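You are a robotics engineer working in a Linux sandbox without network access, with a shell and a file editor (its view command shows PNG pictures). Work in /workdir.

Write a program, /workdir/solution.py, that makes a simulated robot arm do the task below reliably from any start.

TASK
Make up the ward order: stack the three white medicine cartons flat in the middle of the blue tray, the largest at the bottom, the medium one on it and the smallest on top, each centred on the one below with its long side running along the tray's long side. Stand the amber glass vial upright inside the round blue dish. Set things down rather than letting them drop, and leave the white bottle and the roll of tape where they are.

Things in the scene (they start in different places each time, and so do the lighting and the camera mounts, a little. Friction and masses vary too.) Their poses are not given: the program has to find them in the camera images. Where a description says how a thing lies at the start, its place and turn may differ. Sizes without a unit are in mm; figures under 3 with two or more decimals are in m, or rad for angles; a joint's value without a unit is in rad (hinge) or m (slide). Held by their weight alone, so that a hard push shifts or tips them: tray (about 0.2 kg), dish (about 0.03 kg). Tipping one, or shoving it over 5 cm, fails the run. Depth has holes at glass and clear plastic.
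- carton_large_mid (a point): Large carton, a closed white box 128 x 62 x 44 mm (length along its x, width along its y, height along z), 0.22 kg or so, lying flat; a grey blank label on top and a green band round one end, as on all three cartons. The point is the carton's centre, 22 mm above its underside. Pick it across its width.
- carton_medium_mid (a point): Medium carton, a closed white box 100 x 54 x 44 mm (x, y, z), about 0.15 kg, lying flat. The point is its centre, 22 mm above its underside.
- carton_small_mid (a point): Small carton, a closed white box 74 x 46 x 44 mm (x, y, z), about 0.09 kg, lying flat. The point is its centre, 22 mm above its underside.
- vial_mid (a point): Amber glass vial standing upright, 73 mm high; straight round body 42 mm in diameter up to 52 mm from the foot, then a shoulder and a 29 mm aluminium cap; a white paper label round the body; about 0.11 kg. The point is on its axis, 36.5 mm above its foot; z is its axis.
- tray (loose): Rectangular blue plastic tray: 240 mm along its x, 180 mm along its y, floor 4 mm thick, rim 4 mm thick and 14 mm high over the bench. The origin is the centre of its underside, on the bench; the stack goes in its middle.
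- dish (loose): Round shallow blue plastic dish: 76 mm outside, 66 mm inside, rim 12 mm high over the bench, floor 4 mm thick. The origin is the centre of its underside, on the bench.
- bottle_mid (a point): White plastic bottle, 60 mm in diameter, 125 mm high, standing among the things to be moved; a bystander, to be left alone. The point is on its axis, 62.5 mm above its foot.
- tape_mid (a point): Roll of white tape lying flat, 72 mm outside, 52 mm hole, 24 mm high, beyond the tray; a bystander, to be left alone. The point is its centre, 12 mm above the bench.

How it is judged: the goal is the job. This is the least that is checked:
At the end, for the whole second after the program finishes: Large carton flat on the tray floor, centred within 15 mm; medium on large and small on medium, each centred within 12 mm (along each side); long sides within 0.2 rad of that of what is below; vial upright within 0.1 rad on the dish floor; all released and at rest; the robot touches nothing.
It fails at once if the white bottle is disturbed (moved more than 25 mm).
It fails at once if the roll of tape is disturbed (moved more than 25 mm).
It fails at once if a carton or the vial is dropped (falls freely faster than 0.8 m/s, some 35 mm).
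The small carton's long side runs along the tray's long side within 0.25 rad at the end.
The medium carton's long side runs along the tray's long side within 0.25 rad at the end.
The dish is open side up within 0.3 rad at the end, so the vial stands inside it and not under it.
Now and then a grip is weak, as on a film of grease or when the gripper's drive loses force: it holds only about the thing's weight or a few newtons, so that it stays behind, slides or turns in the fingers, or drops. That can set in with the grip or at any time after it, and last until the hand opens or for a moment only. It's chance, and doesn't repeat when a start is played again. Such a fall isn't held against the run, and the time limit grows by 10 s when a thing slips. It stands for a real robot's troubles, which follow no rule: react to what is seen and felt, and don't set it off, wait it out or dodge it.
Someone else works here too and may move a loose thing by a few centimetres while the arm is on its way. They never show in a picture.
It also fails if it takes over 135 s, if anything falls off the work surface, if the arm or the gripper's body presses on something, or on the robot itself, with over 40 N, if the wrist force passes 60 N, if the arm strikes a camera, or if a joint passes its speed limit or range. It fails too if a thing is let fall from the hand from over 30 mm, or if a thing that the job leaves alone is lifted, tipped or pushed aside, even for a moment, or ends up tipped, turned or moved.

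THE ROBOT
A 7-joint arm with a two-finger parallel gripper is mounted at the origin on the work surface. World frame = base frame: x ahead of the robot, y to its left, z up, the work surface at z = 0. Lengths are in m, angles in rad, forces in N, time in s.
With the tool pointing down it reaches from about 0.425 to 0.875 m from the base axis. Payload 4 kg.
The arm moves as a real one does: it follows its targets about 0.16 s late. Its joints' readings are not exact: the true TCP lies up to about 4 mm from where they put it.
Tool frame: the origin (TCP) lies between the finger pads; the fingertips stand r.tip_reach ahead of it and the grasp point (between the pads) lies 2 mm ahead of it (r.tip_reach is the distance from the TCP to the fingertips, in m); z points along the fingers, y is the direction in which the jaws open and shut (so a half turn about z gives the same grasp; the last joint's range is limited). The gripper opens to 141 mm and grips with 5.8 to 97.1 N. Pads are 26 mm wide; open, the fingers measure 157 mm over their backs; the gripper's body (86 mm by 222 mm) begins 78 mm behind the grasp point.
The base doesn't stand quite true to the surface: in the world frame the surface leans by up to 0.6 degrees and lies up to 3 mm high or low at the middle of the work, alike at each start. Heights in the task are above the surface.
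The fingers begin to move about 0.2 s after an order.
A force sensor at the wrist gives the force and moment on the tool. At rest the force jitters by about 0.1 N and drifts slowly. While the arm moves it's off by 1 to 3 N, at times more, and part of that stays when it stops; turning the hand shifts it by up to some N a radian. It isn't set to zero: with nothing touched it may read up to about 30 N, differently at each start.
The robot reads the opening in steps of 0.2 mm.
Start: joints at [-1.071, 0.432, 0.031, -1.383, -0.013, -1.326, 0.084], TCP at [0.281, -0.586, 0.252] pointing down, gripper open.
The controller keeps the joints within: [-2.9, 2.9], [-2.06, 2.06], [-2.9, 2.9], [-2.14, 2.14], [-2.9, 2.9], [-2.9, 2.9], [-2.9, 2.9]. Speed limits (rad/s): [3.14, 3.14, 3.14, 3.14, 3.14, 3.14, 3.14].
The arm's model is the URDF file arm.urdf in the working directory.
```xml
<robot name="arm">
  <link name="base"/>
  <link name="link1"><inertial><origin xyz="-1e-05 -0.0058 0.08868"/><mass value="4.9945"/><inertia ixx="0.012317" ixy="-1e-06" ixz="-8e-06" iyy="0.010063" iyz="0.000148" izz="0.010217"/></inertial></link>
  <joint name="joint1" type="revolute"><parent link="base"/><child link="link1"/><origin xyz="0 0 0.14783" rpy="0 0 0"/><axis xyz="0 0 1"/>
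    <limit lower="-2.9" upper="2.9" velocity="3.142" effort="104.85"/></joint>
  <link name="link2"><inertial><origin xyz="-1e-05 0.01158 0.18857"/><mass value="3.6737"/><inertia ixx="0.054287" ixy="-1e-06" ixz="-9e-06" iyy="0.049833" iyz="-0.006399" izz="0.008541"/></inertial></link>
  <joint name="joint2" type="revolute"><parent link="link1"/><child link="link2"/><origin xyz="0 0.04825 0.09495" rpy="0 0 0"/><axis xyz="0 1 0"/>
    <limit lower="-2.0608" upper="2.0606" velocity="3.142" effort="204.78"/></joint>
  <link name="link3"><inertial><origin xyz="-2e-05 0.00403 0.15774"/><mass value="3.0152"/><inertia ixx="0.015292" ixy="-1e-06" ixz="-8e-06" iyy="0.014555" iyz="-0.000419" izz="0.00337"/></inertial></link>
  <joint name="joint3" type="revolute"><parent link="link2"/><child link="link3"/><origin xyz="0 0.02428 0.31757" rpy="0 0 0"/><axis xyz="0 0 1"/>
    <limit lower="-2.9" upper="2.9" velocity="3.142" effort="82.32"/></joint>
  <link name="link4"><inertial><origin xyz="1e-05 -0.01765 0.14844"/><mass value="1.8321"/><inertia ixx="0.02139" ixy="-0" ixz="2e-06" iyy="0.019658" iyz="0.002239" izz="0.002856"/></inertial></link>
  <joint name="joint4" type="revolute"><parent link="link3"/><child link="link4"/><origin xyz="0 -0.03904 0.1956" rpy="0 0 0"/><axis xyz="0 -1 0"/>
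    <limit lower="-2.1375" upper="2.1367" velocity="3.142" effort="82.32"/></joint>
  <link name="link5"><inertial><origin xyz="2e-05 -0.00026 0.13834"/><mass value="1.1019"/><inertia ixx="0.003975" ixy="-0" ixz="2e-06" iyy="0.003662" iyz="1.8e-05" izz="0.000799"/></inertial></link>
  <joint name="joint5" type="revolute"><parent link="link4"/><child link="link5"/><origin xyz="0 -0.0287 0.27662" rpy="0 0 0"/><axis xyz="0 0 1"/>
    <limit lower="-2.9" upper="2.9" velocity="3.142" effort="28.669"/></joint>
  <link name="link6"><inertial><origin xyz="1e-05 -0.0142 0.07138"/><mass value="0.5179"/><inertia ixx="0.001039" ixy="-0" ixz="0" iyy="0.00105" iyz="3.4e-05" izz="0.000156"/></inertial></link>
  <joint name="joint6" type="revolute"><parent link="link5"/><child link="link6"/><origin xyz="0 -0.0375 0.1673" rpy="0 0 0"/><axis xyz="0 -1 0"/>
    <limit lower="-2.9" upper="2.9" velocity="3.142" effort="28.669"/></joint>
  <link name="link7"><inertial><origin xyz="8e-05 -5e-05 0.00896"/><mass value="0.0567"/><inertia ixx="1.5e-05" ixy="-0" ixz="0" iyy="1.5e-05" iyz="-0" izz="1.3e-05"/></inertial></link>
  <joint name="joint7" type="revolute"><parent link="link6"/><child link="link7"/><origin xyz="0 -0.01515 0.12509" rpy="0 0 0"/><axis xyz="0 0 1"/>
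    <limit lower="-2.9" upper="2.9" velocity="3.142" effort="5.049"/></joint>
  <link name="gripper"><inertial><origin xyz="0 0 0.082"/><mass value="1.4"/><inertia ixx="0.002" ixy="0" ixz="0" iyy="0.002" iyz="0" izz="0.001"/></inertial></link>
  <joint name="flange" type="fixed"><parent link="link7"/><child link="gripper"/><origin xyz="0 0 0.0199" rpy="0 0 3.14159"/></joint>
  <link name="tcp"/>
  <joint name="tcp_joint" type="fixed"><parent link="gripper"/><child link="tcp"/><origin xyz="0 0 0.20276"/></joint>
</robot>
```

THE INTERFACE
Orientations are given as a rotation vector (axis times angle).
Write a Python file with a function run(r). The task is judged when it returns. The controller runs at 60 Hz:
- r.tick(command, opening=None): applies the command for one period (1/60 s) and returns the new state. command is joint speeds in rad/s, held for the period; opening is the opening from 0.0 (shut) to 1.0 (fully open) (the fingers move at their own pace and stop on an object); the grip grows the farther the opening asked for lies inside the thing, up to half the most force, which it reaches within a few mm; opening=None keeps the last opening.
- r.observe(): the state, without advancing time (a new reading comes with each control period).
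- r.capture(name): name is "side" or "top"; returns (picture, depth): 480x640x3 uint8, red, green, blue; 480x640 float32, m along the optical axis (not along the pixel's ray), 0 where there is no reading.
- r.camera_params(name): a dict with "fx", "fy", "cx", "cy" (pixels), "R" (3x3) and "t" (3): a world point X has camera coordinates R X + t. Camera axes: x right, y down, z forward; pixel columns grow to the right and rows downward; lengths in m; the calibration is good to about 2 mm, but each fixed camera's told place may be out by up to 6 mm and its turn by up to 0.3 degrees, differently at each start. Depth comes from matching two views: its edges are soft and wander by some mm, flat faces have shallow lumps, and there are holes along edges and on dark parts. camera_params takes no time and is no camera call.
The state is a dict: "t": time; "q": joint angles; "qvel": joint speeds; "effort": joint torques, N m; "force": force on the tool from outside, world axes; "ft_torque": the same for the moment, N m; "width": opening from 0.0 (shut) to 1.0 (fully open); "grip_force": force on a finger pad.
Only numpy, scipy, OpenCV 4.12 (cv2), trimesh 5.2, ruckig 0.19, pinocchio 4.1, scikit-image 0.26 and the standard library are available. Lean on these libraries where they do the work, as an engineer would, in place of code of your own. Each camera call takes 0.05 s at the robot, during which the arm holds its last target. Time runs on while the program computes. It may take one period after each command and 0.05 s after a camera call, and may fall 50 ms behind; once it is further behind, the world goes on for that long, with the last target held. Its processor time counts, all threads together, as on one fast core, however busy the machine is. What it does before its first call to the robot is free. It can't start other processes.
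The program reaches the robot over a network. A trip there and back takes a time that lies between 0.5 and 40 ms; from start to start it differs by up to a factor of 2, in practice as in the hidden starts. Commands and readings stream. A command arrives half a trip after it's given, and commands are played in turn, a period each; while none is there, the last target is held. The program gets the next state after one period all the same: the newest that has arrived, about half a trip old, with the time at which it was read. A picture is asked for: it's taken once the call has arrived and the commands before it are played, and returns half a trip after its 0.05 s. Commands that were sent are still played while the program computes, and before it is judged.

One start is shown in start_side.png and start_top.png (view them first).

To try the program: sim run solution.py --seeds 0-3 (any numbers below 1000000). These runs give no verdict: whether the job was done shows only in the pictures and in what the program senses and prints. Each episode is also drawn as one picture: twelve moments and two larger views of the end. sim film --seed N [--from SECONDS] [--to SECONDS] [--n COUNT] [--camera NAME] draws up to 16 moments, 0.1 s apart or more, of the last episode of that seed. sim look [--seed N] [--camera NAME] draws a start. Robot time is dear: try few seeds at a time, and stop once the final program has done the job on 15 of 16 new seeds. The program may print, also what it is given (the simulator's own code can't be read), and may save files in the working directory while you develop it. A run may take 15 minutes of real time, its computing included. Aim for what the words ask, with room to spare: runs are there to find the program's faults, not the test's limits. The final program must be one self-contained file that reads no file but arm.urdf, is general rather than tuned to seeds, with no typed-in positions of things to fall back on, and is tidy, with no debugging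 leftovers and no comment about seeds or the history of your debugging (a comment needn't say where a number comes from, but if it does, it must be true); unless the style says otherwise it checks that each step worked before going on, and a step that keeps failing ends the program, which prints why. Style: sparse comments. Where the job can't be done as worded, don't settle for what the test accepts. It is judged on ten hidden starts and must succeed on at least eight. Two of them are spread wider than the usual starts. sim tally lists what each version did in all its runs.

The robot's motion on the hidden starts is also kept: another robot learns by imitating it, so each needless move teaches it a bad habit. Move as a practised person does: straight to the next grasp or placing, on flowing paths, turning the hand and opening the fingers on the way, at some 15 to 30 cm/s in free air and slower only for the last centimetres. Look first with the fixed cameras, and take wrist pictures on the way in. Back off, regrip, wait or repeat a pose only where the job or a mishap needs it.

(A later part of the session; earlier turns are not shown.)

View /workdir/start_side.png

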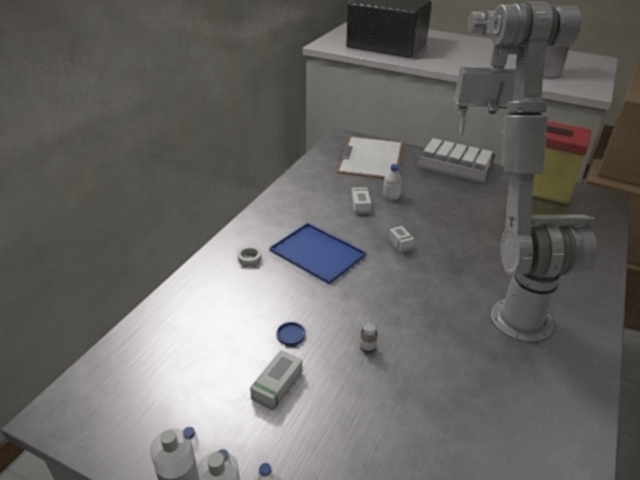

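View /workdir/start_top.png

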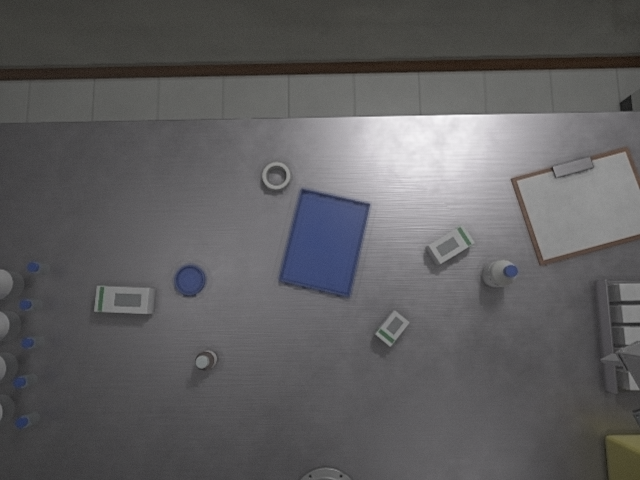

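```bash
cd /workdir/dev; python3 - <<'E'
s=open('p1_see.py').read()
s=s.replace('''    glass = thing.cue == "glass"
    z = thing.top - (0.018 if glass else 0.005)
''','''    glass = thing.cue == "glass"
    level, depth = {"vial": (0.018, 0.022), "bottle": (0.05, 0.06)}.get(thing.name, (0.008, 0.013))
    z = thing.top - level
''')
s=s.replace('''            yes = view.cue("blue", window) > 0.22
''','''            blue = view.cue("blue", window)
            yes = blue > np.percentile(blue[::4, ::4], 30) + 0.09
''')
s=s.replace("no = h < thing.top - (0.04 if glass else 0.013)","no = h < thing.top - depth")
s=s.replace('''(thing.outline(marked_only=thing.name == "bottle") - thing.p)''','(thing.outline() - thing.p)')
s=s.replace('''        front, behind = list(self.hand), []''','''        front, behind = [], []''')
s=s.replace('''        return (self.mask(front, window, 2) | swell(self.height[window] > thing.top + 0.035, 3)
''','''        return (self.mask(self.hand, window, 2 if thing.cue == "glass" else 1) | self.mask(front, window, 2)
                | swell(self.height[window] > thing.top + 0.04, 3)
''')
s=s.replace("[0.03 * x]","[0.04 * x]")
s=s[:s.index('def best_refined')]+'''def best_refined(guesses, others, views, freedom=None):
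    return max((refine(guess, others, views, freedom) for guess in guesses), key=lambda f: f[1] or -1)


def discover(thing, others, view):
    """Find a thing that stands the right way up anywhere on the bench."""
    thing = thing.at(np.eye(3), MIDDLE + UP * thing.size[2] / 2)
    thing, _, _ = search(thing, others, [view], (0.3, 0.65), np.arange(0, np.pi, 0.17), 0.004)
    thing, score, _ = search(thing, others, [view], (0.015, 0.015), np.linspace(-0.12, 0.12, 7))
    ends = (0, np.pi) if thing.name in STACK else (0,)
    thing, match = best_refined([thing.at(turn("z", a) @ thing.R, thing.p) for a in ends], others, [view])
    return thing if score > 0.7 and (match or 0) > 0.5 else None


def track(thing, others, views, precise):
    """Follow a thing from its last pose. Returns it, or None if it's gone, and whether it was seen."""
    if precise:
        near, match = refine(thing, others, views)
        if (match or 0) > 0.75 and np.linalg.norm(near.p - thing.p) < 0.005:
            return near, True
    else:
        matches = [patch.match(thing) for patch in mark_patches(thing, others, views, 5)]
        if not matches or max(matches) > 0.7:
            return thing, bool(matches)
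    far, score, before = search(thing, others, views, (0.075, 0.075), np.linspace(-0.48, 0.48, 9))
    near, match = best_refined([thing, far] if score > 0.55 else [thing], others, views)
    if match is not None:
        near, match = refine(near, others, views)
    if (match or 0) > 0.7:
        return near, True
    if before > -0.2:
        return thing, False
    return (far if score > 0.9 else None), False


def distances(points, prisms):
    """From points (..., 3) to prisms: the level distance and the height above the top."""
    x, y, yaw, a, b, radius, top = np.asarray(prisms, np.float32).T
    points = points.astype(np.float32)
    dx, dy = points[..., :1] - x, points[..., 1:2] - y
    u = np.maximum(np.abs(dx * np.cos(yaw) + dy * np.sin(yaw)) - a, 0)
    v = np.maximum(np.abs(dy * np.cos(yaw) - dx * np.sin(yaw)) - b, 0)
    return np.maximum(np.sqrt(u * u + v * v) - radius, 0), points[..., 2:] - top


def unexplained(view, prisms):
    """Point clouds of what stands on the bench besides the prisms and the arm, largest first."""
    mask = (view.height > 0.016) & ~swell(view.height > 0.21, 8) & ~view.mask(view.hand, np.s_[0:480, 0:640], 4)
    P = view.points(mask)
    level, above = distances(P, prisms)
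    mask[mask] = (np.hypot(*P[:, :2].T) > 0.25) & np.all((level > 0.008) | (above > 0.012), axis=1)
    joined = cv2.morphologyEx(mask.astype(np.uint8), cv2.MORPH_CLOSE, np.ones((2, 2)))
    count, labels = cv2.connectedComponents(cv2.morphologyEx(joined, cv2.MORPH_OPEN, np.ones((3, 3))))
    clouds = [view.points((labels == i) & mask) for i in range(1, count)]
    return sorted((cloud for cloud in clouds if len(cloud) > 40), key=len, reverse=True)


def support(point, others):
    """The height of what a thing would rest on there."""
    return max([0.0] + [o.bottom + FLOOR if o.shallow else o.top for o in others if o.covers(point)])


def settled(thing, others):
    """The thing laid square on what is below it."""
    k = np.argmax(np.abs(thing.R[2]))
    if thing.round and k != 2:
        thing = thing.at(turn("z", np.arctan2(thing.R[1, 2], thing.R[0, 2])) @ turn("y", np.pi / 2), thing.p)
    else:
        square = Rotation.align_vectors(UP * np.sign(thing.R[2, k]), thing.R[:, k])[0]
        thing = thing.at(square.as_matrix() @ thing.R, thing.p)
    below = [o for o in others if o.shallow or o.top < thing.p[2]]
    return thing.at(thing.R, np.r_[thing.p[:2], support(thing.p, below) + thing.half_height])


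def fit_box(thing, cloud):
    def residual(step, start):
        trial = moved(start, step)
        d = np.abs((cloud - trial.p) @ trial.R) - thing.size / 2
        surface = np.linalg.norm(np.maximum(d, 0), axis=1) + np.minimum(d.max(1), 0)
        return np.r_[surface, [min(trial.bottom, 0)] * 60, 0.01 * step[3:]]

    x, y, yaw = block(cloud, 0)[:3]
    fits = []
    for R in Rotation.create_group("O").as_matrix():
        if np.all(R[:, :2].sum(0) > 0):
            start = thing.at(turn("z", yaw) @ R, (x, y, 0))
            start.p[2] = np.percentile(cloud[:, 2], 70) - start.half_height
            result = least_squares(residual, np.zeros(6), args=(start,), loss="soft_l1", f_scale=0.004, max_nfev=15)
            fits.append((result.cost, moved(start, result.x)))
    return min(fits, key=lambda f: f[0])[1]


def rediscover(thing, others, clutter, views):
    """Find a fallen thing, whichever way it lies."""
    clouds = unexplained(views[0], clutter + [prism for o in others for prism in o.prisms()])
    for cloud in sorted(clouds, key=lambda c: np.linalg.norm(c[:, :2].mean(0) - thing.p[:2]))[:3]:
        if thing.round:
            top = np.percentile(cloud[:, 2], 90)
            centre = cloud[cloud[:, 2] > top - 0.012].mean(0)
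            lying = [turn("z", a) @ turn("y", np.pi / 2) for a in np.arange(0, 2 * np.pi, np.pi / 4)]
            guesses = [thing.at(R, centre + 0.008 * R[:, 2] - 0.018 * UP) for R in lying]
            guesses.append(thing.at(np.eye(3), centre - 0.034 * UP))
        else:
            shape = fit_box(thing, cloud[::3])
            rolls = np.arange(0, 2 * np.pi, np.pi / 2 if thing.size[1] - thing.size[2] < 0.005 else np.pi)
            guesses = [shape.at(shape.R @ turn("z", a) @ turn("x", b), shape.p) for a in (0, np.pi) for b in rolls]
        found, match = max((refine(guess, others, views) for guess in guesses), key=lambda f: rank(*f, others, views))
        found, match = refine(found, others, views, np.diag([0.006, 0.006, 0.004, 0.1, 0.1, 0.1]))
        if (match or 0) > 0.6:
            rest = settled(found, others)
            if abs(rest.p[2] - found.p[2]) < 0.005 and np.abs(rest.R[2, 2] - found.R[2, 2]) < 0.12:
                rest, rest_match = refine(rest, others, views)
                if (rest_match or 0) > match - 0.03:
                    return rest
            return found
    return None


def rank(thing, match, others, views):
    """Prefer the way up whose label shows; failing that, one that hides it."""
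    labels = [patch.match(thing) for patch in label_patches(thing, others, views)] if thing.name in STACK else []
    return (match or -1) + (max(labels) - 0.6 if labels else 0)
'''
open('p1_see.py','w').write(s)
E
cat > p2_move.py <<'E'


# ---------------------------------------------------------------- moving
# A hand pose is x, y, z of the TCP, yaw, and tilt about the level jaw axis.

START = np.array([-1.071, 0.432, 0.031, -1.383, -0.013, -1.326, 0.084])
JOINT_RANGE = np.array([2.9, 2.06, 2.9, 2.14, 2.9, 2.9, 2.9]) - 0.015
DT = 1 / 60
STROKE = 0.141
CRUISE, ACCELERATION, CREEP = 0.28, 0.7, 0.018
ROOM = 0.016  # wanted round the hand at a grasp


def orientation(pose):
    return turn("z", pose[3]) @ turn("y", pose[4]) * (1, -1, -1)


def angles(R):
    yaw = np.arctan2(R[0, 1], -R[1, 1])
    x = R[:, 0] @ turn("z", yaw)
    return yaw, np.arctan2(-x[2], x[0])


def bearing(point):
    return np.arctan2(point[1], point[0])


def hand_parts(opening):
    """Boxes in the tool frame: the body, its camera bracket, the wrist, and each finger's pad and root."""
    parts = [((-0.028, 0.028), (-0.111, 0.111), (-0.205, -0.076)), ((-0.062, -0.028), (-0.018, 0.018), (-0.12, -0.074)),
             ((-0.035, 0.035), (-0.035, 0.035), (-0.35, -0.205))]
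    for side in (-1, 1):
        ys = side * (opening / 2 + np.array([0, 0.008]))
        parts += [((-0.013, 0.013), ys, (-0.025, 0.014)), ((-0.018, 0.018), ys, (-0.076, -0.025))]
    return parts


def skin(part, spacing):
    counts = [int(np.ceil(abs(hi - lo) / step)) + 1 for (lo, hi), step in zip(part, np.broadcast_to(spacing, 3))]
    grid = np.stack(np.meshgrid(*[np.linspace(*ends, n) for ends, n in zip(part, counts)], indexing="ij"), -1)
    grid[1:-1, 1:-1, 1:-1] = np.nan
    return grid[~np.isnan(grid[..., 0])]


BODY = np.vstack([skin(part, step) for part, step in zip(hand_parts(0), ((0.02, 0.014, 0.045), 0.018, 0.07))])
FINGERS = np.vstack([skin(part, (0.009, 0.009, 0.02)) for part in hand_parts(0)[3:]])
FINGER_SIDES = np.repeat([[0, -0.5, 0], [0, 0.5, 0]], len(FINGERS) // 2, axis=0)


def fingers(opening):
    return FINGERS + FINGER_SIDES * opening


def nearby(prisms, points, reach):
    return [prism for prism, d in zip(prisms, distances(points, prisms)[0].min(0)) if d < reach]


def clearance(points, pose, prisms):
    """Room round tool points. Height counts double, since it's better known."""
    P = points @ orientation(pose).T + pose[:3]
    level, above = distances(P, prisms)
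    return min(np.hypot(level, 2 * np.maximum(above, 0)).min(), 2 * P[:, 2].min())


def ease(u):
    return u * u * (3 - 2 * u)


def route(start, end, points, prisms, margin, drop_in):
    """A rounded path, sampled every 2 mm, that lifts the tool points over what lies between two poses."""
    u = np.linspace(0, 1, 25)[:, None]
    line = start + (end - start) * u
    line[:, 3:] = start[3:] + (end - start)[3:] * ease(u)
    radii = np.hypot(*line[:, :2].T)
    swing = bearing(start) + (bearing(end) - bearing(start)) * u
    arc = (radii[0] + (radii[-1] - radii[0]) * u) * np.c_[np.cos(swing), np.sin(swing)]
    for share in np.linspace(0, 1, 11):  # bow outward as far as the arm's least reach demands
        flat = line[:, :2] + share * (arc - line[:, :2])
        if np.hypot(*flat.T).min() > min(0.45, radii[0] - 0.002, radii[-1] - 0.002):
            break
    line[:, :2], line[:, 2] = flat, 0

    P = np.stack([points @ orientation(pose).T + pose[:3] for pose in line])
    P = P[:, P[..., 2].min(0) < 0.16]
    need = -P[..., 2].min(1)
    prisms = nearby(prisms, line[:, :3], 0.16 + 0.25 * np.abs(line[:, 4]).max())
    if prisms:
        level, above = distances(P, prisms)
        need = np.maximum(need, np.where(level < 0.022, -above, -1).max((1, 2)))
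    need += margin
    need[0], need[-1] = max(need[0], start[2]), max(need[-1], end[2] + drop_in)
    hull = [0]
    while hull[-1] < len(need) - 1:
        i = hull[-1]
        hull.append(i + 1 + int(np.argmax((need[i + 1:] - need[i]) / np.arange(1, len(need) - i))))
    line[:, 2] = np.interp(np.arange(len(need)), hull, need[hull])

    corners = np.vstack([start, line, end])
    s = arc_length(corners)
    samples = np.linspace(0, s[-1], int(s[-1] / 0.002) + 3)
    path = np.column_stack([np.interp(samples, s, column) for column in corners.T])
    half = min(int(margin * 1.5 / 0.002), len(path) // 4)
    padded = np.pad(path, ((half, half), (0, 0)), "reflect", reflect_type="odd")
    return uniform_filter1d(padded, 2 * half + 1, axis=0)[half:half + len(path)]


def arc_length(path):
    steps = np.diff(path, axis=0) * (1, 1, 1, 0.2, 0.4)
    return np.r_[0, np.cumsum(np.maximum(np.linalg.norm(steps[:, :3], axis=1), np.hypot(*steps[:, 3:].T)) + 1e-9)]


def timed(path, end_speed):
    """One pose per control period: cruising, easing off in bends and for the last centimetres."""
    s = arc_length(path)
    bend = np.linalg.norm(np.gradient(np.gradient(path[:, :3], s, axis=0), s, axis=0), axis=1)
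    limit = np.minimum(CRUISE, np.sqrt(ACCELERATION / (bend + 1e-6)))
    limit = np.minimum(limit, end_speed + 4 * (s[-1] - s)) ** 2
    limit[0] = 0
    ramp = 2 * ACCELERATION * s
    limit = np.minimum.accumulate(limit - ramp) + ramp
    speed = np.sqrt(np.maximum(np.minimum.accumulate((limit + ramp)[::-1])[::-1] - ramp, 0))
    t = np.r_[0, np.cumsum(2 * np.diff(s) / (speed[1:] + speed[:-1]))]
    ticks = np.linspace(0, t[-1], int(t[-1] / DT) + 2)[1:]
    return np.column_stack([np.interp(ticks, t, column) for column in path.T])


def steered(poses, end):
    share = ease(np.minimum(np.arange(1, len(poses) + 1) / (0.6 * len(poses)), 1))
    return poses + share[:, None] * (end - poses[-1])


class Arm:
    """The robot, in coordinates whose z is the height above the bench."""

    def __init__(self, r):
        self.r = r
        self.model = pin.buildModelFromUrdf("arm.urdf")
        self.data, self.tcp = self.model.createData(), self.model.getFrameId("tcp")
        self.slope = np.zeros(2)
        self.q, self.opening = START.copy(), STROKE
        self.pose = self.state = self.rest_force = self.grip_width = None
        self.forces = deque(maxlen=24)

    def start(self, slope):
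        self.slope = slope
        self.state = self.r.observe()
        if np.abs(self.state["q"] - START).max() > 0.02:
            self.q = np.array(self.state["q"])
        self.pose = self.pose_at(self.q)
        self.forces.extend([self.state["force"]] * self.forces.maxlen)

    def bench(self, point):
        return UP * (self.slope @ (point[:2] - MIDDLE[:2]))

    def frame(self, q):
        pin.framesForwardKinematics(self.model, self.data, q)
        return self.data.oMf[self.tcp]

    def pose_at(self, q):
        frame = self.frame(q)
        return np.r_[frame.translation - self.bench(frame.translation), angles(frame.rotation)]

    def solve(self, pose, q, steps):
        R, p = orientation(pose), pose[:3] + self.bench(pose)
        for _ in range(steps):
            frame = self.frame(q)
            error = np.r_[p - frame.translation, 0.3 * pin.log3(R @ frame.rotation.T)]
            J = pin.computeFrameJacobian(self.model, self.data, q, self.tcp, pin.LOCAL_WORLD_ALIGNED)
            J = J * np.repeat([1, 0.3], 3)[:, None] * (1, 1, 0, 1, 1, 1, 1)
            step = J.T @ np.linalg.solve(J @ J.T + 1e-5 * np.eye(6), error)
            q = np.clip(q + step / max(1, np.abs(step).max() / 0.4), -JOINT_RANGE, JOINT_RANGE)
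        return q, np.linalg.norm(error)

    def reaches(self, pose):
        seed = np.r_[bearing(pose), 0.4, START[2], -1.8, 0, -0.95, bearing(pose) - pose[3]]
        for lift in (0, 0.1):
            q, error = self.solve(pose + (0, 0, lift, 0, 0), seed, 12)
            if error > 0.001 or q[5] > -0.2 or max(abs(q[4]), abs(q[6])) > 2.7:
                return False
        return True

    def step(self, pose=None):
        speeds = np.zeros(7)
        if pose is not None:
            speeds = (self.solve(pose, self.q, 2)[0] - self.q) / DT
            speeds /= max(1, np.abs(speeds).max() / 2.3)
            self.q, self.pose = self.q + speeds * DT, pose
        self.state = self.r.tick(speeds, self.opening / STROKE)
        self.forces.append(self.state["force"])

    def wait(self, seconds, until=lambda: False):
        for _ in range(int(seconds / DT)):
            if until():
                return True
            self.step()
        return until()

    @property
    def width(self):
        return self.state["width"] * STROKE

    @property
    def push(self):
        """The force that has come up in the last few tenths of a second."""
        forces = np.array(self.forces)
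        return forces[-2:].mean(0) - np.median(forces[:16], axis=0)

    def yield_upward(self):
        self.step(np.r_[self.pose[:2], max(self.pose[2], self.pose_at(self.state["q"])[2]), self.pose[3:]])

    def follow(self, poses, touch=None):
        """Returns True on an upward push of over touch. A knock or a lost load is a mishap."""
        for i, pose in enumerate(poses):
            self.step(pose)
            push = self.push
            if touch and push[2] > touch:
                self.yield_upward()
                return True
            if np.linalg.norm(push) > 10:
                back = self.pose_at(self.state["q"])
                back[3] = pose[3] + wrap(back[3] - pose[3])
                for u in np.linspace(0.25, 1, 4):
                    self.step(pose + u * (back - pose))
                raise Mishap("the hand met something")
            if self.grip_width and self.width < self.grip_width - 0.003 and self.state["grip_force"] < 2:
                self.grip_width = None
                index = np.minimum(i + np.cumsum(np.linspace(1, 0, 14)), len(poses) - 1)
                for ahead in np.column_stack([np.interp(index, np.arange(len(poses)), c) for c in poses.T]):
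                    self.step(ahead)
                raise Mishap("it slipped out of the fingers")
        return False
E
cat > p3_job.py <<'E'


# ---------------------------------------------------------------- the job

@dataclass
class Grasp:
    pick: np.ndarray
    place: np.ndarray
    width: float
    opening: float
    room: float
    held: Thing  # in the tool frame


def jaw_choices(thing):
    """The thing as the jaws will square it, with the jaw direction, the width and a cost."""
    if thing.round:
        axis = thing.R[:, 2]
        turns = np.arange(0, 2 * np.pi, np.pi / 12) if thing.lean < 0.1 else bearing(axis) + np.array([0, np.pi])
        for yaw in turns:
            jaw = turn("z", yaw)[:, 1]
            z = UP if thing.lean < 0.1 else axis
            yield np.c_[np.cross(jaw, z), jaw, z], yaw, thing.size[0], 0
        return
    for k, cost in ((1, 0), (0, 2.5), (2, 2.5)):
        axis = thing.R[:, k]
        if abs(axis[2]) < 0.6:
            R = Rotation.align_vectors(axis * (1, 1, 0), axis)[0].as_matrix() @ thing.R
            for side in (-1, 1):
                yield R, bearing(axis) + side * np.pi / 2, thing.size[k], cost


def grasp_options(thing, goal, hand):
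    """Ways to take the thing to the goal, the least awkward first."""
    upright = thing.round and thing.lean < 0.1
    shifts = [0] if upright else [d for d in (0, -0.01, 0.01, -0.02, 0.02, -0.03, 0.03) if abs(d) < thing.size[0] / 4]
    rises = [0] if upright else [0.006, 0.011] + [thing.half_height - 0.03] * bool(thing.half_height > 0.045)
    tilts = np.radians([0, -15, 15, -30, 30] if upright else [0, -15, 15, -30, 30, -45, 45, -60, 60])
    ways = np.array(list(itertools.product(shifts, rises, tilts)))
    spins = np.arange(0, 2 * np.pi, np.pi / 12 if thing.round else np.pi)
    goals = [turn("z", spin) @ goal.R for spin in spins]
    at_pick, at_place = bearing(thing.p), bearing(goal.p)
    pairs = []
    for R, yaw, width, cost in jaw_choices(thing):
        yaw = at_pick + wrap(yaw - at_pick)
        in_thing = R.T @ orientation((0, 0, 0, yaw, 0))
        for G in goals:
            at_goal = G @ in_thing
            if abs(at_goal[2, 1]) < 0.05:
                end_yaw, pitch = angles(at_goal)
                end_yaw = at_place + wrap(end_yaw - at_place)
                twist = max(abs(yaw - at_pick), abs(end_yaw - at_place))
                if twist < 2.55:
                    turning = 0.3 * (abs(yaw - hand[3]) + abs(end_yaw - yaw)) + 0.05 * twist ** 2
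                    pairs.append((cost + turning, pitch, R, G, yaw, end_yaw, width))
    if not pairs:
        return
    cost, pitch = np.array([pair[:2] for pair in pairs]).T[..., None]
    steepest = np.maximum(np.abs(ways[:, 2]), np.abs(ways[:, 2] + pitch))
    cost = cost + 25 * np.abs(ways[:, 0]) + 40 * ways[:, 1] + 2.5 * steepest + 100 * (steepest > 1.1)
    for i, j in zip(*np.unravel_index(np.argsort(cost, axis=None), cost.shape)):
        if cost[i, j] > 100:
            return
        _, pitch, R, G, yaw, end_yaw, width = pairs[i]
        shift, rise, tilt = ways[j]
        offset = turn("z", yaw) @ (shift, 0, rise)
        pick = np.r_[thing.p + offset, yaw, tilt]
        place = np.r_[goal.p + G @ R.T @ offset, end_yaw, tilt + pitch]
        H = orientation(pick)
        yield cost[i, j], pick, place, width, thing.at(H.T @ R, -offset @ H)


def placed(held, pose):
    H = orientation(pose)
    return held.at(H @ held.R, H @ held.p + pose[:3])


def in_tool(thing, pose):
    H = orientation(pose)
    return thing.at(H.T @ thing.R, (thing.p - pose[:3]) @ H)


class Job:
    def __init__(self, r):
        self.r, self.arm = r, Arm(r)
        self.things, self.clutter = {}, []
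        self.cameras = {name: Camera(r.camera_params(name)) for name in ("top", "side")}
        self.offset = np.zeros(5)  # where the cameras see the hand, less where the joints put it
        self.doubt = np.eye(2) * 0.0045 ** 2
        self.lost, self.unchecked = set(), {}

    # -- what is where

    def others(self, *names):
        return [thing for name, thing in self.things.items() if name not in names and name not in self.lost]

    def obstacles(self, *names):
        return self.clutter + [prism for thing in self.others(*names) for prism in thing.prisms()]

    @property
    def hand(self):
        return self.arm.pose + self.offset

    def picture(self, name):
        before = self.r.observe()
        rgb, depth = self.r.capture(name)
        after = self.r.observe()
        share = np.clip((after["t"] - 0.05 - before["t"]) / max(after["t"] - before["t"], 1e-3), 0, 1)
        pose = self.arm.pose_at(before["q"] + share * (after["q"] - before["q"])) + self.offset
        parts = [box(*part) @ orientation(pose).T + pose[:3] for part in hand_parts(after["width"] * STROKE)]
        view = View(self.cameras[name], rgb, depth, parts)
        view.hand_pose = pose
        return view

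    def pictures(self):
        return [self.picture("top"), self.picture("side")]

    def survey(self):
        slopes = [camera.level(self.r.capture(name)[1]) for name, camera in self.cameras.items()]
        self.arm.start(np.average(slopes, axis=0, weights=(2, 1)))
        top, side = self.pictures()
        known = catalogue()
        for name in ("bottle", "tray", "dish", *STACK, "vial"):
            thing = discover(known[name], self.others(), top) or discover(known[name], self.others(), self.picture("top"))
            if thing is None:
                raise Failure(f"can't find the {name}")
            self.things[name] = thing
        self.clutter = [block(cloud, np.percentile(cloud[:, 2], 98)) for cloud in unexplained(top, self.obstacles())]

        pairs = []
        for name in ("tray", "dish", *STACK):
            thing, others = self.things[name], self.others(name)
            seen, match = refine(search(thing, others, [side], (0.035, 0.035), [0])[0], others, [side])
            if (match or 0) > 0.75:
                pairs.append((thing.p, refine(seen, others, [side])[0].p))
        if len(pairs) < 2:
            raise Failure("can't match the side camera to the top camera")
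        points, seen_at = np.transpose(pairs, (1, 0, 2))
        side.camera.register(points, seen_at)

    def learn(self, row, error, noise):
        """Kalman update of the offset from a seen error = row . (error in the offset)."""
        gain = self.doubt @ row / (row @ self.doubt @ row + noise ** 2)
        self.offset[:2] += gain * error
        self.doubt -= np.outer(gain, row @ self.doubt)

    def riders(self, name):
        base = self.things[name]
        return [o for o in self.others(name) if not o.shallow and base.covers(o.p) and o.p[2] > base.top]

    def update(self, views, precise=(), skip=()):
        """Bring the things up to date. Returns the names of those seen and of those that have moved."""
        seen, shifted = set(), set()
        for name in ("tray", "dish", "bottle", *STACK[::-1], "vial"):
            if name in skip or name in self.lost:
                continue
            old, riders = self.things[name], [o for o in self.riders(name) if o.name not in skip]
            covered = name in STACK and bool(riders)
            new, visible = track(old, self.others(name), views, not covered and (name in precise or name in self.unchecked))
            if new is None:
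                if not covered:
                    self.lost.add(name)
                    shifted.add(name)
                continue
            far = np.linalg.norm(new.p - old.p) > 0.007 or not old.round and abs(wrap(new.yaw - old.yaw)) > 0.1
            if far:
                shifted.add(name)
            if far or not covered and (len(views) > 1 or name in self.unchecked):
                self.things[name] = new
            if far and old.shallow:
                for rider in riders:
                    self.things[rider.name] = rider.at(new.R @ old.R.T @ rider.R, new.world((rider.p - old.p) @ old.R))
            if visible:
                seen.add(name)
                if name in self.unchecked:
                    jaw = self.unchecked.pop(name)
                    if not far and name in STACK:
                        self.learn(jaw, jaw @ (new.p - old.p)[:2], 0.001)
        return seen, shifted

    def stand_aside(self, point):
        """Swing the arm out of the top camera's sight of a point."""
        hand = self.hand
        angle = min((a for a in bearing(point) + np.array([-0.8, 0.8]) if abs(a) < 1.25), key=lambda a: abs(a - bearing(hand)))
        twist = np.clip(hand[3] - bearing(hand), -1.6, 1.6)
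        self.arm.follow(self.plan(np.array([0.55 * np.cos(angle), 0.55 * np.sin(angle), 0.22, angle + twist, 0]), drop_in=0))
        self.arm.wait(0.2)

    def find(self, name):
        thing = self.things[name]
        for attempt in range(3):
            if attempt:
                self.stand_aside(thing.p if attempt == 1 else self.hand)
            views = self.pictures()
            others = self.others(name)
            if thing.shallow or name == "bottle":
                found = discover(thing, others, views[0])
            elif attempt:
                found = rediscover(thing, others, self.clutter, views)
            else:
                found, visible = track(settled(thing, others), others, views, True)
                if visible:
                    found, match = refine(settled(found, others), others, views)
                    visible = rank(found, match, others, views) > (0.75 if thing.round else 1.0)
                found = found if visible else None
            if found is not None:
                self.things[name] = found
                self.lost.discard(name)
                self.update(views, skip=[name])
                return
        raise Failure(f"can't find the {name} any more")

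    # -- what is to be done

    def base(self, name):
        return self.things["dish" if name == "vial" else ("tray", *STACK)[STACK.index(name)]]

    def goal(self, name):
        thing, base, tray = self.things[name], self.base(name), self.things["tray"]
        yaw = tray.yaw + (0 if thing.round else wrap(base.yaw - tray.yaw, np.pi) / 2)
        return thing.at(turn("z", yaw), np.r_[base.p[:2], support(base.p, [base]) + thing.size[2] / 2])

    def in_place(self, name):
        thing, base = self.things[name], self.base(name)
        error = (thing.p - self.goal(name).p) @ base.R
        if thing.lean > 0.08 or abs(error[2]) > 0.005:
            return False
        if thing.round:
            return np.hypot(*error[:2]) < 0.014
        slack = 1.35 if self.riders(name) else 1
        off = np.hypot(*error[:2]) / 0.010 if base.shallow else np.abs(error[:2]).max() / 0.008
        return off < slack and abs(wrap(thing.yaw - base.yaw, np.pi)) < 0.12 * slack

    def spare_place(self, name, R):
        thing = self.things[name].at(R, self.things[name].p)
        spots = box(np.arange(0.3, 0.72, 0.02), np.arange(-0.5, 0.51, 0.02), [thing.half_height])
        spots = spots[np.abs(np.hypot(*spots[:, :2].T) - 0.6) < 0.1]
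        room = np.minimum(distances(spots, self.obstacles(name))[0].min(1), 0.13)
        return thing.at(R, spots[np.argmax(5 * room - np.linalg.norm(spots - thing.p, axis=1))])

    def next_step(self):
        """The thing to move next and a function that gives its goal, or None."""
        pending = [name for name in (*STACK, "vial") if not self.in_place(name)]
        if not pending:
            return None
        name = pending[0]
        in_the_way = self.riders(name) + [o for o in self.riders(self.base(name).name) if o.name != name]
        if in_the_way:
            name = max(in_the_way, key=lambda o: o.top).name
        thing = self.things[name]
        if in_the_way or thing.lean > 2.2:
            R = settled(thing, []).R
            spot = self.spare_place(name, R if in_the_way else R @ turn("x" if thing.size[0] < 0.12 else "y", np.pi / 2))
            return name, lambda: spot
        return name, lambda: self.goal(name)

    def choose_grasp(self, name, goal):
        thing = self.things[name]
        prisms = nearby(self.obstacles(name), np.array([thing.p, goal.p]), 0.3)
        best, least = None, 12
        for cost, pick, place, width, held in itertools.islice(grasp_options(thing, goal, self.hand), 700):
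            if cost >= least:
                break
            body = min(clearance(BODY, pose, prisms + placed(held, pose).prisms()) for pose in (pick, place))
            if cost + 10 * (1 - min(body / ROOM, 1)) ** 2 >= least:
                continue
            for gap in (ROOM, 0.012, 0.009, 0.006):
                opening = width + 2 * gap
                room = min(body, gap, *(clearance(fingers(opening), pose, prisms) for pose in (pick, place)))
                total = cost + 10 * (1 - room / ROOM) ** 2
                if opening < STROKE and room > 0.003 and total < least:
                    if not all(self.arm.reaches(pose - self.offset) for pose in (pick, place)):
                        break
                    best, least = Grasp(pick, place, width, opening, room, held), total
                if room == gap and opening < STROKE:
                    break
        return best

    def choose(self, name, goal):
        """Where a neighbour crowds the grasp and could be put in its own place first, do that first."""
        grasp = self.choose_grasp(name, goal())
        if grasp is None or grasp.room < 0.008:
            thing = self.things[name]
            loose = [o for o in self.others(name, "tray", "dish", "bottle") if not self.in_place(o.name)
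                     and distances(thing.outline(), o.prisms())[0].min() < 0.03]
            for other in loose:
                spot = self.spare_place(other.name, other.R)
                aim = (lambda: self.goal("vial")) if other.round else (lambda: spot)
                instead = self.choose_grasp(other.name, aim())
                if instead and instead.room > (grasp.room + 0.003 if grasp else 0):
                    return other.name, aim, instead
        if grasp is None:
            raise Failure(f"there is no room to grasp the {name}")
        return name, goal, grasp

    # -- doing it

    def plan(self, end, held=None, opening=None, margin=0.04, drop_in=0.06, end_speed=0.012):
        points = [BODY, fingers(self.arm.width), fingers(opening or self.arm.opening)]
        if held:
            points.append(held.world(skin(np.outer(held.size, (-0.5, 0.5)), 0.018)))
        prisms = self.obstacles(held.name) if held else self.obstacles()
        return timed(route(self.hand, end, np.vstack(points), prisms, margin, drop_in), end_speed) - self.offset

    @staticmethod
    def split(poses, height):
        above = np.nonzero(poses[:, 2] > poses[-1, 2] + height)[0]
        return np.split(poses, [above[-1] + 1 if len(above) else 0])

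    def glance(self, name, skip=(), load=None):
        """A last look on the way in. Returns the view and the names of what has moved."""
        views = []
        for camera in ("side", "top"):
            views.append(self.picture(camera))
            if load:
                self.things[load.name] = placed(load, views[-1].hand_pose)
            seen, shifted = self.update(views, [name], skip)
            if name in seen or shifted:
                break
        return views[0], shifted

    def approach(self, name, grasp, margin):
        """Bring the open fingers round the thing. Returns False if things have moved meanwhile."""
        arm = self.arm
        poses = self.plan(grasp.pick, opening=grasp.opening, margin=margin, drop_in=0.05)
        way, descent = self.split(poses, self.things[name].top - grasp.pick[2] + 0.03)
        rising = int(np.argmax(way[:, 2] > arm.pose[2] + 0.04)) if len(way) and arm.pose[2] < 0.2 else 0
        arm.follow(way[:rising])
        arm.opening = grasp.opening
        arm.follow(way[rising:])
        arm.wait(1, lambda: abs(arm.width - grasp.opening) < 0.012)
        if self.glance(name)[1]:
            return False
        arm.follow(steered(descent, grasp.pick - self.offset))
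        return True

    def grip(self, name, grasp):
        """Close the fingers, and check on everything else while they move."""
        arm = self.arm
        arm.opening = grasp.width - 0.008
        arm.wait(0.1)
        fresh = list(self.unchecked)
        believed = self.offset.copy()
        self.update(self.pictures(), precise=[self.base(name).name], skip=[name])
        grasp.held = in_tool(placed(grasp.held, grasp.pick), grasp.pick + self.along(grasp.pick, self.offset - believed))
        firm = arm.wait(1, lambda: arm.state["grip_force"] > 20)
        if not firm or abs(arm.width - grasp.width) > 0.005:
            raise Mishap("the grip didn't take")
        if self.lost or any(n in STACK and n != name and self.base(name).name == n and not self.in_place(n) for n in fresh):
            raise Mishap("the stack below needs attention first")
        arm.grip_width = arm.width

    @staticmethod
    def along(pose, shift):
        u = np.r_[np.cos(pose[3]), np.sin(pose[3]), 0, 0, 0]
        return u * (u @ shift)

    def inspect_load(self, grasp, view):
        """See how a carton sits in the fingers, and where the hand truly is."""
        pose = view.hand_pose
        thing, others = placed(grasp.held, pose), self.others(grasp.held.name)
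        u, v, _ = turn("z", pose[3]).T
        sideways = np.sqrt(v[:2] @ self.doubt @ v[:2]) + 0.0005
        firm = np.array([np.r_[0.006 * u, 0, 0, 0], np.r_[0.002 * UP, 0, 0, 0], np.r_[sideways * v, 0, 0, 0]])
        patches = list(mark_patches(thing, others, [view], 7))
        if not patches:
            return
        seen, match = fit(thing, patches, firm, box((-2, -1, 0, 1, 2), [0], (-1.5, 0, 1.5)))
        shift = seen.p - thing.p
        if match > 0.75 and abs(shift @ v) < 3 * sideways and abs(shift[2]) < 0.005:
            before = self.offset.copy()
            self.learn(v[:2], shift @ v, 0.002)
            row = u[:2] - turn("z", grasp.pick[3])[:2, 0]
            if abs(shift @ u) < 0.002 * 3 + 3 * np.sqrt(row @ self.doubt @ row):
                self.learn(row, shift @ u - row @ (self.offset - before)[:2], 0.0025)
            grasp.held = in_tool(thing.at(thing.R, thing.p + u * (shift @ u)), pose + self.along(pose, self.offset - before))
            return
        loose = np.array([np.r_[0.015 * u, 0, 0, 0], np.r_[0.012 * UP, 0, 0, 0], np.r_[0, 0, 0, 0.3 * v]])
        patches = list(mark_patches(thing, others, [view], 14))
        if patches:
            seen, better = fit(thing, patches, loose, box(np.arange(-2, 2.1, 0.5), (0, -0.8, -1.6), (-2, -1, 0, 1, 2)))
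            if better > 0.7:
                grasp.held = in_tool(seen, pose)

    def place_pose(self, grasp, goal):
        """The hand pose that puts the load on the goal, as near to the planned one as may be."""
        thing = placed(grasp.held, grasp.place)
        k = int(np.argmax(np.abs(goal.R[2])))
        up = thing.R[:, k] @ turn("z", grasp.place[3]) * np.sign(goal.R[2, k])
        pose = grasp.place.copy()
        pose[4] -= np.arctan2(up[0], up[2])
        if not thing.round:
            k = int(k == 0)
            pose[3] += wrap(bearing(goal.R[:, k]) - bearing(placed(grasp.held, pose).R[:, k]), np.pi)
        pose[:3] += goal.p - placed(grasp.held, pose).p
        return pose

    def deliver(self, name, goal, grasp):
        arm, base, hover = self.arm, self.base(name).name, np.array([0, 0, 0.005, 0, 0])
        for margin in (0.04, 0.025, 0.025, 0.025):
            end = self.place_pose(grasp, goal())
            way, descent = self.split(self.plan(end + hover, grasp.held, margin=margin, drop_in=1.5 * margin, end_speed=CREEP), 0.033)
            arm.follow(way)
            view, shifted = self.glance(base, [name], grasp.held)
            if self.lost:
                raise Mishap(f"the {min(self.lost)} is gone from its place")
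            if name in STACK:
                self.inspect_load(grasp, view)
            change = self.place_pose(grasp, goal()) - end
            if np.linalg.norm(change[:3]) < 0.018 and np.abs(change[3:]).max() < 0.12:
                break
        else:
            raise Mishap("its place keeps moving")
        end += change
        self.lower(steered(descent, end + hover - self.offset))

    def lower(self, poses):
        creep = poses[-1] - np.outer(np.arange(1, 70) * CREEP * DT, (0, 0, 1, 0, 0))
        if not (self.arm.follow(poses, touch=4) or self.arm.follow(creep, touch=2.5)):
            raise Mishap("nothing was felt under it")

    def release(self, grasp):
        arm = self.arm
        name = grasp.held.name
        self.things[name] = settled(placed(grasp.held, self.hand), self.others(name))
        self.unchecked[name] = turn("z", self.hand[3])[:2, 1]
        arm.grip_width, arm.opening = None, grasp.opening
        arm.step()

    def let_go(self, name, grasp):
        """After a mishap: set down what is still held, open the fingers and rise clear."""
        arm = self.arm
        if arm.grip_width:
            others = self.others(name)
            load = placed(grasp.held, self.hand)
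            spot = self.spare_place(name, settled(load, others).R)
            grasp.place = self.hand + np.r_[spot.p - load.p, 0, 0]
            self.lower(self.plan(self.place_pose(grasp, spot) + (0, 0, 0.02, 0, 0), grasp.held, end_speed=CREEP))
            self.release(grasp)
        arm.opening = grasp.opening
        arm.wait(1, lambda: arm.width > grasp.opening - 0.006)
        self.rise(self.things[name].top + 0.05)

    def rise(self, height):
        if height > self.hand[2] + 0.01:
            self.arm.follow(timed(np.linspace(self.arm.pose, np.r_[self.arm.pose[:2], height, self.arm.pose[3:]], 40), 0.05))

    def transfer(self, name, goal, grasp, margin):
        if not self.approach(name, grasp, margin):
            return False
        self.grip(name, grasp)
        try:
            self.deliver(name, goal, grasp)
        except Mishap:
            load = placed(grasp.held, self.hand)
            self.things[name] = settled(load, self.others(name))
            raise
        self.release(grasp)
        return True

    def run(self):
        self.survey()
        arm, margin, confirmed, tries, looks = self.arm, 0.04, False, {}, 0
        while True:
            for name in sorted(self.lost):
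                self.find(name)
            step = self.next_step()
            if step:
                name, goal, grasp = self.choose(*step)
            if not arm.wait(1, lambda: arm.state["grip_force"] < 1 and abs(arm.width - arm.opening) < 0.022):
                raise Failure("the fingers don't open")
            if step is None:
                if confirmed and not self.unchecked:
                    return
                looks += 1
                if looks > 5:
                    raise Failure("can't see whether everything is in place")
                if confirmed:
                    self.stand_aside(self.things[min(self.unchecked)].p)
                else:
                    self.rise(max(self.hand[2] + 0.1, 0.18))
                    arm.wait(0.15)
                self.update(self.pictures(), precise=self.things)
                confirmed = True
                continue
            confirmed = False
            tries[name] = tries.get(name, 0) + 1
            if tries[name] > 7:
                raise Failure(f"the {name} won't go into its place")
            try:
                margin = 0.04 if self.transfer(name, goal, grasp, margin) else 0.02
            except Mishap as mishap:
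                print(f"{name}: {mishap}")
                self.let_go(name, grasp)
                self.lost.add(name)
                self.unchecked.pop(name, None)
                margin = 0.03


def run(r):
    try:
        Job(r).run()
        print("done: cartons stacked, vial in the dish")
    except (Failure, Mishap) as failure:
        print(f"stopped: {failure}")
E
cat > hook.py <<'E'


# ---- development instrumentation
import pickle, time, os
np.set_printoptions(precision=4, suppress=True, linewidth=200)
LOG=[];PICS=[];EV=[]
def _t(j): return j.r.observe()['t']
def say(j,*a):
    EV.append((_t(j),a));print(f"[{_t(j):.2f}]",*a)
_step=Arm.step
def step(self,pose=None):
    _step(self,pose);LOG.append((dict(self.state),self.pose.copy(),self.opening))
Arm.step=step
def hook(name,post):
    f=getattr(Job,name)
    def g(self,*a,**k):
        pre=dict(self.things),self.offset.copy(),time.process_time(),[getattr(x,'held',None) for x in a]
        out=f(self,*a,**k);post(self,pre,out,*a,**k);return out
    setattr(Job,name,g)
mm=lambda v:np.round(np.asarray(v)*1e3,1)
hook('picture',lambda j,pre,v,n:PICS.append((_t(j),n,v.rgb,(v.depth/v.camera.scale).astype('f4'),v.hand,v.hand_pose,{k:(t.R,t.p) for k,t in j.things.items()})))
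def _u(j,pre,out,views,precise=(),skip=()):
    d={n[:3]:list(map(float,mm(t.p-pre[0][n].p)[:2])) for n,t in j.things.items() if np.linalg.norm(t.p-pre[0][n].p)>.0015}
    un=[n[:3] for n in j.things if n not in out[0] and n not in skip]
    if d or un or out[1] or VERB: say(j,'upd',len(views),'unseen',un,'MOVED' if out[1] else '',out[1] or '',d,f'{time.process_time()-pre[2]:.3f}')
hook('update',_u)
def _c(j,pre,out,*a):
    g=out[2]
    if VERB or g.room<.015 or abs(g.pick[4])>.01 or abs(g.held.p[0])>.005: say(j,'choose',out[0],g.pick,g.place,'room',mm(g.room),'held',mm(g.held.p),f'{time.process_time()-pre[2]:.3f}')
hook('choose',_c)
hook('inspect_load',lambda j,pre,out,g,v:say(j,'inhand',mm(g.held.p-pre[3][0].p),'rot',round(float(np.linalg.norm(pin.log3(g.held.R@pre[3][0].R.T))),2),'e',mm(pre[1][:2]),mm(j.offset[:2]),f'{time.process_time()-pre[2]:.3f}'))
hook('release',lambda j,pre,out,g:say(j,'release',g.held.name,'dz',mm(placed(g.held,j.hand).p[2]-j.things[g.held.name].p[2]),'push',np.round(j.arm.push,1),'grip',round(j.arm.state['grip_force'])))
hook('find',lambda j,pre,out,n:say(j,'found',n,j.things[n].p,'lean',j.things[n].lean,j.things[n].R[2]))
_reg=Camera.register
def reg(self,p,s):
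    print('side-top',mm((s-p).mean(0)[:2]),len(p));_reg(self,p,s)
Camera.register=reg
VERB=int(open('dev/verb').read())
def run(r):
    j=Job(r)
    try:
        PRE(j) if 'PRE' in globals() else j.run();print('DONE')
    except (Failure,Mishap) as f: print('STOPPED',f)
    finally:
        if len(j.things)==7:
          print('final',[(n[:3],list(map(float,mm((j.things[n].p-j.goal(n).p)@j.base(n).R)[:2])),0 if n=='vial' else round(float(wrap(j.things[n].yaw-j.base(n).yaw,np.pi)),2)) for n in (*STACK,'vial')],'e',mm(j.offset[:2]))
        fn=f'data/run{time.time_ns()//10**6%10**9}.pkl';print(fn)
        pickle.dump((LOG,PICS,EV,{n:{k:v for k,v in c.__dict__.items() if k!='rays'} for n,c in j.cameras.items()},j.clutter),open(fn,'wb'))
E
cat > build.sh <<'E'
cd /workdir; cat dev/p1_see.py dev/p2_move.py dev/p3_job.py > solution.py; cat solution.py dev/hook.py > dev/dbg.py
E
echo 1 > verb; sh build.sh; sed -i 's/list(W.values()),\[vt\])/list(W.values()),vt)/; s/if k in(0,13,15)/if k in(0,10,13)/' t1.py; OMP_NUM_THREADS=1 python3 t1.py | tail -7; cd ..; sim run dev/dbg.py --seeds 2
```

View /workdir/dev/a.png

```text
bottle 16 [ 0.2 -1.5  0.  -6.2  5.4 -1.5  0.8  8.2] [1.1 2.1 0.  5.9 7.4 2.1 2.3 1.8] [ 1.8  5.6  0.  21.  15.   6.   3.  11.9]
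tray 16 [ 0.1  0.6 -0.1 -0.2  0.4  0.  -0.  13.5] [ 0.8  1.1  0.2  7.5 16.6  0.   0.   2.6] [ 1.8  3.3  0.4 15.  27.   0.   0.  18.2]
dish 16 [-0.2  0.1  0.   0.8 -2.6  0.   0.   9.3] [ 0.4  0.4  0.   6.  12.2  0.   0.   2.3] [ 1.3  0.8  0.  12.  21.   0.   0.  13.5]
large carton 16 [ 0.1 -0.1  0.  -1.5  3.  -1.1  0.7 21.3] [0.3 0.3 0.9 2.4 4.  1.5 1.3 4.3] [ 0.5  0.6  3.1  6.   9.   3.   3.  32.1]
medium carton 16 [-0.  -0.1 -0.2 -3.2  0.7 -1.1  0.7 23.3] [0.4 0.6 1.1 3.3 3.6 1.8 1.7 3.6] [ 1.1  1.6  3.2  9.   9.   3.   3.  28.8]
small carton 16 [-0.  -0.1  0.2 -1.9 -0.6 -1.3  0.8 22.4] [0.3 0.3 1.7 3.3 3.6 1.5 2.  5.5] [ 1.   0.6  4.2  9.   9.   3.   3.  32.5]
vial 16 [-0.1 -1.7  0.  -6.6 14.6 -0.4  0.2 24. ] [ 2.   7.6  0.   4.5 12.7  1.   2.5  3.9] [ 6.8 30.7  0.  12.  27.   3.   3.  30.2]
seed 2: ran (10.83 s, 0.51 s of it while the program computed)
  peaks (forces smoothed over 0.04 s; joint_speed as a share of its limit): {'wrist_N': 11.37, 'joint_speed': 0.19}; upsets: ['carton_large was moved 19 mm at 3.8 s']
  printed:
    side-top [ 2.3 11.3] 5
    [0.66] choose large carton [0.5982 0.2887 0.028  0.8345 0.    ] [ 0.4369 -0.1338  0.032  -0.2459  0.    ] room 16.0 held [-10.  -0.   6.] 0.012
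    [4.39] upd 1 unseen [] MOVED {'large carton'} {'lar': [16.5, -9.4]} 0.119
    [4.39] choose large carton [0.6147 0.2794 0.028  0.8393 0.    ] [ 0.4369 -0.1338  0.032  -0.2459  0.    ] room 16.0 held [-10.  -0.   6.] 0.009
    [4.67] upd 1 unseen []   {} 0.058
    [5.63] upd 2 unseen []   {} 0.056
    [7.98] upd 1 unseen ['bot']   {} 0.016
    [7.98] inhand [ 1.5 -0.   0. ] rot 0.0 e [0. 0.] [ 2.5 -2. ] 0.010
    [9.07] release large carton dz 0.1 push [-0.4  0.4 12.2] grip 48
    [9.07] choose medium carton [ 0.3513  0.2514  0.028  -0.5526  0.2618] [ 0.4276 -0.1307  0.076  -0.2467  0.2618] room 16.0 held [1.6 0.  5.8] 0.015
    medium carton: the hand met something
    STOPPED the hand met something
    final [('lar', [0.0, 0.0], 0.0), ('med', [167.3, -351.9], -0.31), ('sma', [486.0, -609.1], 1.11), ('via', [194.4, -621.0], 0)] e [ 2.5 -2. ]
    data/run217449867.pkl
seed 2 drawn, picture: /workdir/pics/film_18_2.png
1 run
```

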